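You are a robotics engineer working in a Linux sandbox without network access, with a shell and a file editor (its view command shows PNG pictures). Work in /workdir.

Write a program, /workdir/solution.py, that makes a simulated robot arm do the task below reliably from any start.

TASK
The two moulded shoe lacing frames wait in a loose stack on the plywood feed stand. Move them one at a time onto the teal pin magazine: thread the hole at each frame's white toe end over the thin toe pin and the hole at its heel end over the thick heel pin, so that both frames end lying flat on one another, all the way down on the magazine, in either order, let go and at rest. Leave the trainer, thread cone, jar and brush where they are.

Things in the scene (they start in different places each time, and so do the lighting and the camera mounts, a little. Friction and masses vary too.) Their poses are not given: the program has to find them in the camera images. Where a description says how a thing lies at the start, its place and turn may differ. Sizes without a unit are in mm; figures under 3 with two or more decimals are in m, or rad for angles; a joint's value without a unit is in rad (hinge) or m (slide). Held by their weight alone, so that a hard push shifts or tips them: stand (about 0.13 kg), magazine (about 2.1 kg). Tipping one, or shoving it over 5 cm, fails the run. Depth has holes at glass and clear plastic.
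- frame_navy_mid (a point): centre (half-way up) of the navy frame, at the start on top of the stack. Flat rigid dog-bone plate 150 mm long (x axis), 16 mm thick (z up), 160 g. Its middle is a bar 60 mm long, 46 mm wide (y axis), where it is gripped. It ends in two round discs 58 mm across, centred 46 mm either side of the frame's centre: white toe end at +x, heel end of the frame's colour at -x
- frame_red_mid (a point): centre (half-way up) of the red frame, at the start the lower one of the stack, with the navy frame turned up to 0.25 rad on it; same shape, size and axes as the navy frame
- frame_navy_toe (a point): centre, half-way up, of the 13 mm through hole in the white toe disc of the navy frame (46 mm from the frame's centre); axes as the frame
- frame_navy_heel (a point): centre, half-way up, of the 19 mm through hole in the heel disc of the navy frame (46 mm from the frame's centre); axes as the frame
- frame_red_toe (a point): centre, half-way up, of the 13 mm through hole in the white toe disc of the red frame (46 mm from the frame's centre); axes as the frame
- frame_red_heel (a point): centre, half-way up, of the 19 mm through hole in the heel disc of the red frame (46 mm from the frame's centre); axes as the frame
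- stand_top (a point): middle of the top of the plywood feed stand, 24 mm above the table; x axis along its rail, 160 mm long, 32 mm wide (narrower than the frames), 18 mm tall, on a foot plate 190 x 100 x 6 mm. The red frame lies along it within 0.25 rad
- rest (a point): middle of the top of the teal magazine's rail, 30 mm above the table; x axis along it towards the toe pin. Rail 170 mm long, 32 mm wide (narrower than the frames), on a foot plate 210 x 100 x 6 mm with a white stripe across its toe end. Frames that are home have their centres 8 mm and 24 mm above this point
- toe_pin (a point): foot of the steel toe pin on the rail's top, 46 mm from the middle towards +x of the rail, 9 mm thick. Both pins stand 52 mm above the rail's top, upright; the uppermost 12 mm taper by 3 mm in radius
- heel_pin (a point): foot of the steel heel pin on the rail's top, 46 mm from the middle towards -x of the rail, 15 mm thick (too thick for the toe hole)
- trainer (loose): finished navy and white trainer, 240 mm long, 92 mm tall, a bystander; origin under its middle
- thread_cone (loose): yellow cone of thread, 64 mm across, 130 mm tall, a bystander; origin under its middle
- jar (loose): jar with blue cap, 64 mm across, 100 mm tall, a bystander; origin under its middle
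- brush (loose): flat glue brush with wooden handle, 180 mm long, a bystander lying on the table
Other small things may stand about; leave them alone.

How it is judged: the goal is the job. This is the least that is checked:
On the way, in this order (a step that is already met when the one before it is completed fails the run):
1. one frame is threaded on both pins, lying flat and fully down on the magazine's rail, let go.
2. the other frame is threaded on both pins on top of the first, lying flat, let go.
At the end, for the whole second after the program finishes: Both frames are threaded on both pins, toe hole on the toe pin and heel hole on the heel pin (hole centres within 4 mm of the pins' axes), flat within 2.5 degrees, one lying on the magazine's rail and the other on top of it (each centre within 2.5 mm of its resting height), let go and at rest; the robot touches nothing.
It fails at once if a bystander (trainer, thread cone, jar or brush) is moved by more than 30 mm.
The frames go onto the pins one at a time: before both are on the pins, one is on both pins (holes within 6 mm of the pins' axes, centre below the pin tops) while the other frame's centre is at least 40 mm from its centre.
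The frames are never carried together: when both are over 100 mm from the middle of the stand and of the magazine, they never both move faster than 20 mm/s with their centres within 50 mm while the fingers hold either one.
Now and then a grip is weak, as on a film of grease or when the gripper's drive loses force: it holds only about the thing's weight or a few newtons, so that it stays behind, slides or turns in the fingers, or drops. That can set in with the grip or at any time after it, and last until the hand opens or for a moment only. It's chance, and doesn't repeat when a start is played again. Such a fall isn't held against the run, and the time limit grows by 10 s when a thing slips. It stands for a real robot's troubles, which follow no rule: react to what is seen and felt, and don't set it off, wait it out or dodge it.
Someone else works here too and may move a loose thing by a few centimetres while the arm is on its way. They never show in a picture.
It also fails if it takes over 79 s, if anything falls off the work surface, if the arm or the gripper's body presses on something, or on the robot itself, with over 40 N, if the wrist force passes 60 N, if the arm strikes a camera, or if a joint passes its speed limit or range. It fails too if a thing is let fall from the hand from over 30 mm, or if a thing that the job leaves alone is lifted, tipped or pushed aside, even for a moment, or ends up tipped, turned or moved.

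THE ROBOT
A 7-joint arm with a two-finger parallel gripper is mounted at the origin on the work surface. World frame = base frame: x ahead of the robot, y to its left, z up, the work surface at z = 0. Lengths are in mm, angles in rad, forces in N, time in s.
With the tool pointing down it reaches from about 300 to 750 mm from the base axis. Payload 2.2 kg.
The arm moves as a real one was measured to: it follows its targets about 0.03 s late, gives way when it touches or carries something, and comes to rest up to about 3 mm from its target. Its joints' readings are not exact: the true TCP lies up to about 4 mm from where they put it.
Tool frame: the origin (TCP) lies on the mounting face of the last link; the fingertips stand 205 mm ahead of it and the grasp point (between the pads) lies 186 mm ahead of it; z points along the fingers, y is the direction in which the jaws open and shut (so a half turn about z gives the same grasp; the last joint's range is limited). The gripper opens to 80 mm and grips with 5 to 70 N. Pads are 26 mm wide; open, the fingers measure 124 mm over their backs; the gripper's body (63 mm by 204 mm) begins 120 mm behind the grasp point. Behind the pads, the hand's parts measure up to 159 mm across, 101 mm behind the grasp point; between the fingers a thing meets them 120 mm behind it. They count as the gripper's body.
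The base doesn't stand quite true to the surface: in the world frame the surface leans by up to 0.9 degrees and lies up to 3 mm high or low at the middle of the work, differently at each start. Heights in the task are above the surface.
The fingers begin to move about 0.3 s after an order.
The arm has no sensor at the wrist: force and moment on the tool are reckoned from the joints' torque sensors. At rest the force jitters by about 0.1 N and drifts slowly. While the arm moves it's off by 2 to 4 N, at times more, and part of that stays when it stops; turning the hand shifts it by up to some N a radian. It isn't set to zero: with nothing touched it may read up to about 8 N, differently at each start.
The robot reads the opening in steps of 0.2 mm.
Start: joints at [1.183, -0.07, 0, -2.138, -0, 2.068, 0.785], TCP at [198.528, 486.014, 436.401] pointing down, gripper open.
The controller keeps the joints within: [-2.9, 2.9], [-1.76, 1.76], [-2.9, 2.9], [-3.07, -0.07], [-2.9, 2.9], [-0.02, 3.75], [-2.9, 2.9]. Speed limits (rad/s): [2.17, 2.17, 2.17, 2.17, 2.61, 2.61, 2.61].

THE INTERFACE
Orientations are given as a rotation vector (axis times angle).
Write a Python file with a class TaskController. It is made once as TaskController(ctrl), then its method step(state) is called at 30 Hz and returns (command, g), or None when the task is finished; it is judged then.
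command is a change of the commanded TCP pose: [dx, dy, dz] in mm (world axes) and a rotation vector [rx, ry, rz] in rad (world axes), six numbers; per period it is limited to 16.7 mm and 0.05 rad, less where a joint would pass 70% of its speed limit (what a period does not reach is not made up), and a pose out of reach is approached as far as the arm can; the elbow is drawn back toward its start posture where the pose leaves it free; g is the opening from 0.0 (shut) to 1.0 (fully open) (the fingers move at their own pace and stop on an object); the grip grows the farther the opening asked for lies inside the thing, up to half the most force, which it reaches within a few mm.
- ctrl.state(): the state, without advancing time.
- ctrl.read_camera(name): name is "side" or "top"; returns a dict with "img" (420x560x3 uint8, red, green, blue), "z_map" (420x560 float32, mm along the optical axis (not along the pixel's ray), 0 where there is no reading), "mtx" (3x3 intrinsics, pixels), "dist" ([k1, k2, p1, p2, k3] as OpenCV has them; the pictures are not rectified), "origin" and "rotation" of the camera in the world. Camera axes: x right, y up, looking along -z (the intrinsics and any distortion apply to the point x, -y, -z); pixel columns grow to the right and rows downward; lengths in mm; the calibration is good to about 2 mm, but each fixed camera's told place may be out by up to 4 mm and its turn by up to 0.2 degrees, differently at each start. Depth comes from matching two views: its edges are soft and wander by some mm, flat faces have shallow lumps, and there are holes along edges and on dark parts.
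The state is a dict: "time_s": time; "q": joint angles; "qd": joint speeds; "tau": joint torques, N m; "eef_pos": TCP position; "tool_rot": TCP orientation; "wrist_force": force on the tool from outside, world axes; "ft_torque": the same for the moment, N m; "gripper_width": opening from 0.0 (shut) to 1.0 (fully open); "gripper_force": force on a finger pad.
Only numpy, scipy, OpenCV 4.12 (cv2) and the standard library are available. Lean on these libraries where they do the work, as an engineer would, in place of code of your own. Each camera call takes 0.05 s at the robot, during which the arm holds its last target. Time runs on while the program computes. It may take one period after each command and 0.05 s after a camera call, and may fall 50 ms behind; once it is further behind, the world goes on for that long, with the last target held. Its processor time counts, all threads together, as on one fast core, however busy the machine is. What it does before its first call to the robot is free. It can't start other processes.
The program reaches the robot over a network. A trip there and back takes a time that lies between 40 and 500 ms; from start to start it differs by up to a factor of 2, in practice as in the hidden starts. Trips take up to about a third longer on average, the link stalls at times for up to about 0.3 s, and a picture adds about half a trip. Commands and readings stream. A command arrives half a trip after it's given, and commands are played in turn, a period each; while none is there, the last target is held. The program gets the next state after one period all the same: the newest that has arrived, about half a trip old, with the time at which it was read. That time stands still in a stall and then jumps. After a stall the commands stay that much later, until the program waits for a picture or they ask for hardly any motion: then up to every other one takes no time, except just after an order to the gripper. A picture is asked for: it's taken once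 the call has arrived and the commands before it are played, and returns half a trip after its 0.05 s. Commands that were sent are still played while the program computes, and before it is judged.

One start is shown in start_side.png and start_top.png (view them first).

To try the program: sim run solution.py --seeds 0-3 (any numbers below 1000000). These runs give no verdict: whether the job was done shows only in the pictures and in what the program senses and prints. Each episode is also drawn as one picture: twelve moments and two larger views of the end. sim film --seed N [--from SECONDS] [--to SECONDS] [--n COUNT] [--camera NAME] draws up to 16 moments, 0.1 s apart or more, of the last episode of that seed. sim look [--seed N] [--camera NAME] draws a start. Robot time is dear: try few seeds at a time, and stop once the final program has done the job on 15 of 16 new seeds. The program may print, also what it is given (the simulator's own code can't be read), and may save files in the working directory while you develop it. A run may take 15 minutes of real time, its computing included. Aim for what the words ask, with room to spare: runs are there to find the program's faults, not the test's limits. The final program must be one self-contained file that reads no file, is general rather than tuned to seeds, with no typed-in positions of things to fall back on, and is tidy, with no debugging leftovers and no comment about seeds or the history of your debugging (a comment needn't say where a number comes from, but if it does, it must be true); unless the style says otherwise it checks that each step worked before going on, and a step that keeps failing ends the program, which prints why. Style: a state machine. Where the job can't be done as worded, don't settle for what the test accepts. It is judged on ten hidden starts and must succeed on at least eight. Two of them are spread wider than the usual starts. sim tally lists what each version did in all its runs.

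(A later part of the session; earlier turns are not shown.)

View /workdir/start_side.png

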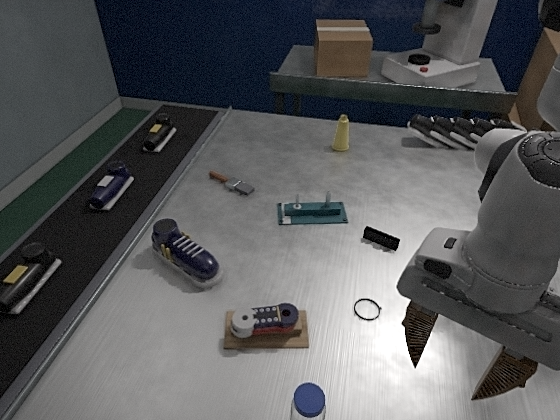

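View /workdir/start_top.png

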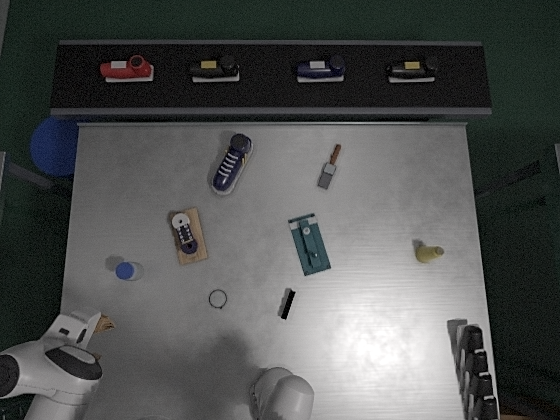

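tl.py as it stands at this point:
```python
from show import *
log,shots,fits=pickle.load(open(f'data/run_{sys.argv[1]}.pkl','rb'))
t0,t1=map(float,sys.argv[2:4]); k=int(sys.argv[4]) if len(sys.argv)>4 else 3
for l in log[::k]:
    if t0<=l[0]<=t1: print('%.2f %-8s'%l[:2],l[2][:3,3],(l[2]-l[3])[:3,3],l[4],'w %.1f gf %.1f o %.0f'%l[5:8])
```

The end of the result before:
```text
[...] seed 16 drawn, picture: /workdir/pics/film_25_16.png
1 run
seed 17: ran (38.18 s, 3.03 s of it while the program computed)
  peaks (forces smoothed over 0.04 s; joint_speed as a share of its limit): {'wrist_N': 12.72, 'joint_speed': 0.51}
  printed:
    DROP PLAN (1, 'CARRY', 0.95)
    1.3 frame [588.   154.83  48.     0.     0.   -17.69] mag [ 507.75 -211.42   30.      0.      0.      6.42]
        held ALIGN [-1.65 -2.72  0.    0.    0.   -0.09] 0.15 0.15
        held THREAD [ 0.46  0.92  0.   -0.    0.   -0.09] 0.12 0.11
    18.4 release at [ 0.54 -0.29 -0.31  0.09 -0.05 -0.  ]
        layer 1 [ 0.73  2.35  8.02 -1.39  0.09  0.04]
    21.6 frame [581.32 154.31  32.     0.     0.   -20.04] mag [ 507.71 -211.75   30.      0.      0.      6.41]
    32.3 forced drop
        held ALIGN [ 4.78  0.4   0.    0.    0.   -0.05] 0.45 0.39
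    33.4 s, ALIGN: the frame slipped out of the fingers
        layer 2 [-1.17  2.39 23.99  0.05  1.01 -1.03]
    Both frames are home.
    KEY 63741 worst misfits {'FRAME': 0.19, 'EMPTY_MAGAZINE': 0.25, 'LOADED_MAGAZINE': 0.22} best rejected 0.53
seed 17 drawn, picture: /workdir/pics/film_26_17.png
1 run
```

View /workdir/pics/film_23_14.png

```bash
cd /workdir; python3 tl.py 55851 39.5 43.5 3
```

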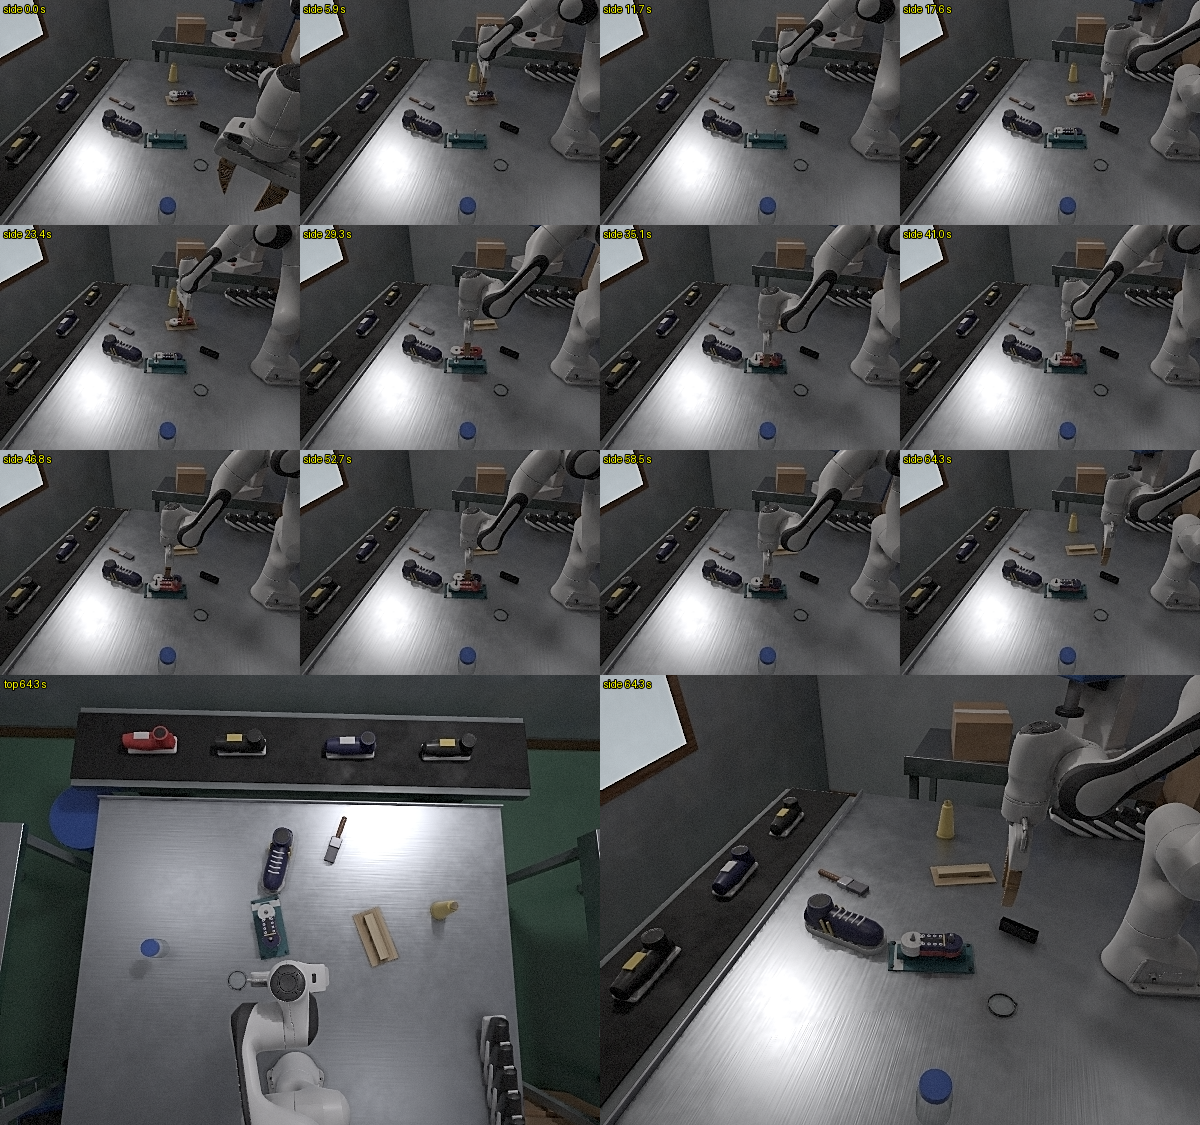

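```text
39.52 APPROACH [482.91  38.53  34.84] [ 1.   -0.24  0.19] [1.9  1.22 0.35] w 24.0 gf 0.0 o 24
39.62 APPROACH [482.85  38.78  34.81] [0.94 0.01 0.16] [2.27 0.91 0.27] w 24.0 gf 0.0 o 24
39.73 APPROACH [482.82  38.88  34.79] [0.9  0.11 0.15] [2.53 0.71 0.44] w 24.0 gf 0.0 o 24
40.00 TOUCH    [482.77  38.73  34.75] [ 0.94 -0.53  0.02] [ 2.4   1.06 -0.18] w 24.0 gf 0.0 o 24
40.10 TOUCH    [482.76  38.96  34.76] [ 0.98 -0.56  0.53] [2.24 0.79 0.24] w 24.0 gf 0.0 o 24
40.19 TOUCH    [482.68  39.54  34.75] [ 0.94 -0.24  2.1 ] [2.28 0.86 0.  ] w 24.0 gf 0.0 o 24
40.30 TOUCH    [482.16  40.02  34.47] [ 0.46 -0.02  3.39] [2.03 1.55 0.45] w 24.0 gf 0.0 o 24
40.40 TOUCH    [481.46  40.01  33.33] [-0.19 -0.29  3.83] [1.88 1.89 0.79] w 24.0 gf 0.0 o 24
40.50 TOUCH    [481.37  40.02  31.41] [-0.25 -0.53  3.49] [2.22 1.88 0.21] w 24.0 gf 0.0 o 24
40.60 TOUCH    [481.33  40.2   29.52] [-0.24 -0.61  3.18] [2.01 1.62 0.57] w 24.0 gf 0.0 o 24
40.70 TOUCH    [481.36  40.35  28.05] [-0.17 -0.72  3.29] [1.84 1.1  0.75] w 24.0 gf 0.0 o 24
40.80 TOUCH    [481.32  40.51  26.61] [-0.17 -0.82  3.43] [1.9  1.52 0.64] w 24.0 gf 0.0 o 24
40.90 TOUCH    [481.26  40.74  24.98] [-0.19 -0.85  3.37] [2.02 1.95 0.82] w 24.0 gf 0.0 o 24
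41.00 TOUCH    [481.22  40.95  23.32] [-0.18 -0.9   3.29] [2.05 2.6  0.43] w 24.0 gf 0.0 o 24
41.09 TOUCH    [481.19  41.13  21.87] [-0.18 -0.97  3.42] [1.79 2.86 0.71] w 24.0 gf 0.0 o 24
41.20 TOUCH    [481.46  41.26  21.35] [ 0.13 -1.11  4.48] [1.17 1.95 4.37] w 24.0 gf 2.0 o 24
41.29 TOUCH    [481.49  41.29  21.13] [ 0.18 -1.16  4.78] [0.12 1.28 6.71] w 24.0 gf 3.5 o 24
41.39 DRAG     [481.76  41.32  20.94] [ 0.43 -1.01  4.59] [-0.49  0.61  8.67] w 24.0 gf 4.7 o 24
41.49 DRAG     [481.88  41.36  20.95] [0.17 0.74 4.61] [-0.2   0.75  8.31] w 24.0 gf 4.5 o 24
41.60 DRAG     [481.9   41.23  20.95] [-0.58  4.1   4.6 ] [-0.21  1.81  8.4 ] w 24.0 gf 4.4 o 24
41.70 DRAG     [482.44  40.36  20.95] [-1.07  7.9   4.61] [0.66 3.06 6.98] w 24.0 gf 3.6 o 24
41.79 DRAG     [483.79  37.17  20.58] [-0.83  9.75  4.23] [-0.33  3.92  6.87] w 24.0 gf 3.4 o 24
41.90 DRAG     [485.65  31.2   20.12] [0.02 8.34 3.77] [0.14 2.46 6.13] w 24.0 gf 3.3 o 24
41.99 DRAG     [486.73  26.59  19.97] [0.38 7.03 3.62] [0.53 3.56 5.34] w 24.0 gf 3.1 o 24
42.09 DRAG     [487.49  22.72  19.88] [0.81 4.63 3.53] [0.35 3.97 5.75] w 24.0 gf 2.9 o 24
42.20 DRAG     [488.01  19.68  19.63] [1.32 1.64 3.29] [1.27 2.04 0.79] w 24.0 gf 0.0 o 24
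42.29 DRAG     [487.61  18.27  18.38] [0.93 0.24 2.04] [-0.1   1.93  7.13] w 24.0 gf 3.4 o 24
42.40 WITHDRAW [487.92  18.43  18.63] [1.23 0.4  0.15] [0.39 1.76 4.73] w 24.0 gf 2.1 o 24
42.49 WITHDRAW [487.91  18.41  18.64] [  1.22   0.37 -10.73] [0.57 2.17 4.47] w 24.0 gf 2.1 o 24
42.60 WITHDRAW [488.04  18.24  20.34] [  1.35   0.21 -27.81] [ 1.19  1.58 -1.73] w 24.0 gf 0.0 o 24
42.70 WITHDRAW [489.03  18.32  32.05] [  2.34   0.29 -40.35] [ 0.77  1.56 -2.14] w 24.0 gf 0.0 o 24
42.80 WITHDRAW [490.17  19.12  57.09] [  3.48   1.08 -41.9 ] [ 1.41  1.71 -2.37] w 24.0 gf 0.0 o 24
42.90 WITHDRAW [489.55  19.26  86.27] [  2.86   1.23 -38.25] [-0.01  0.18 -1.89] w 24.0 gf 0.0 o 24
43.00 WITHDRAW [488.8   19.04 113.04] [  2.2    1.01 -32.65] [ 0.59  0.48 -0.63] w 24.0 gf 0.0 o 24
43.10 WITHDRAW [488.73  19.12 136.71] [  8.2    1.64 -23.08] [0.83 2.   0.52] w 24.0 gf 0.0 o 24
43.20 WITHDRAW [487.65  19.   155.52] [22.1   2.85 -9.47] [2.89 0.33 0.33] w 24.0 gf 0.0 o 24
43.30 WITHDRAW [479.36  17.56 165.8 ] [35.89  3.38  0.8 ] [3.32 1.52 1.1 ] w 24.0 gf 0.0 o 24
43.40 WITHDRAW [459.95  15.48 166.99] [43.05  3.67  1.99] [4.25 1.   0.07] w 24.0 gf 0.0 o 24
43.50 WITHDRAW [433.99  14.03 164.84] [44.97  4.71 -0.16] [ 1.79  1.38 -1.25] w 24.0 gf 0.0 o 24
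```

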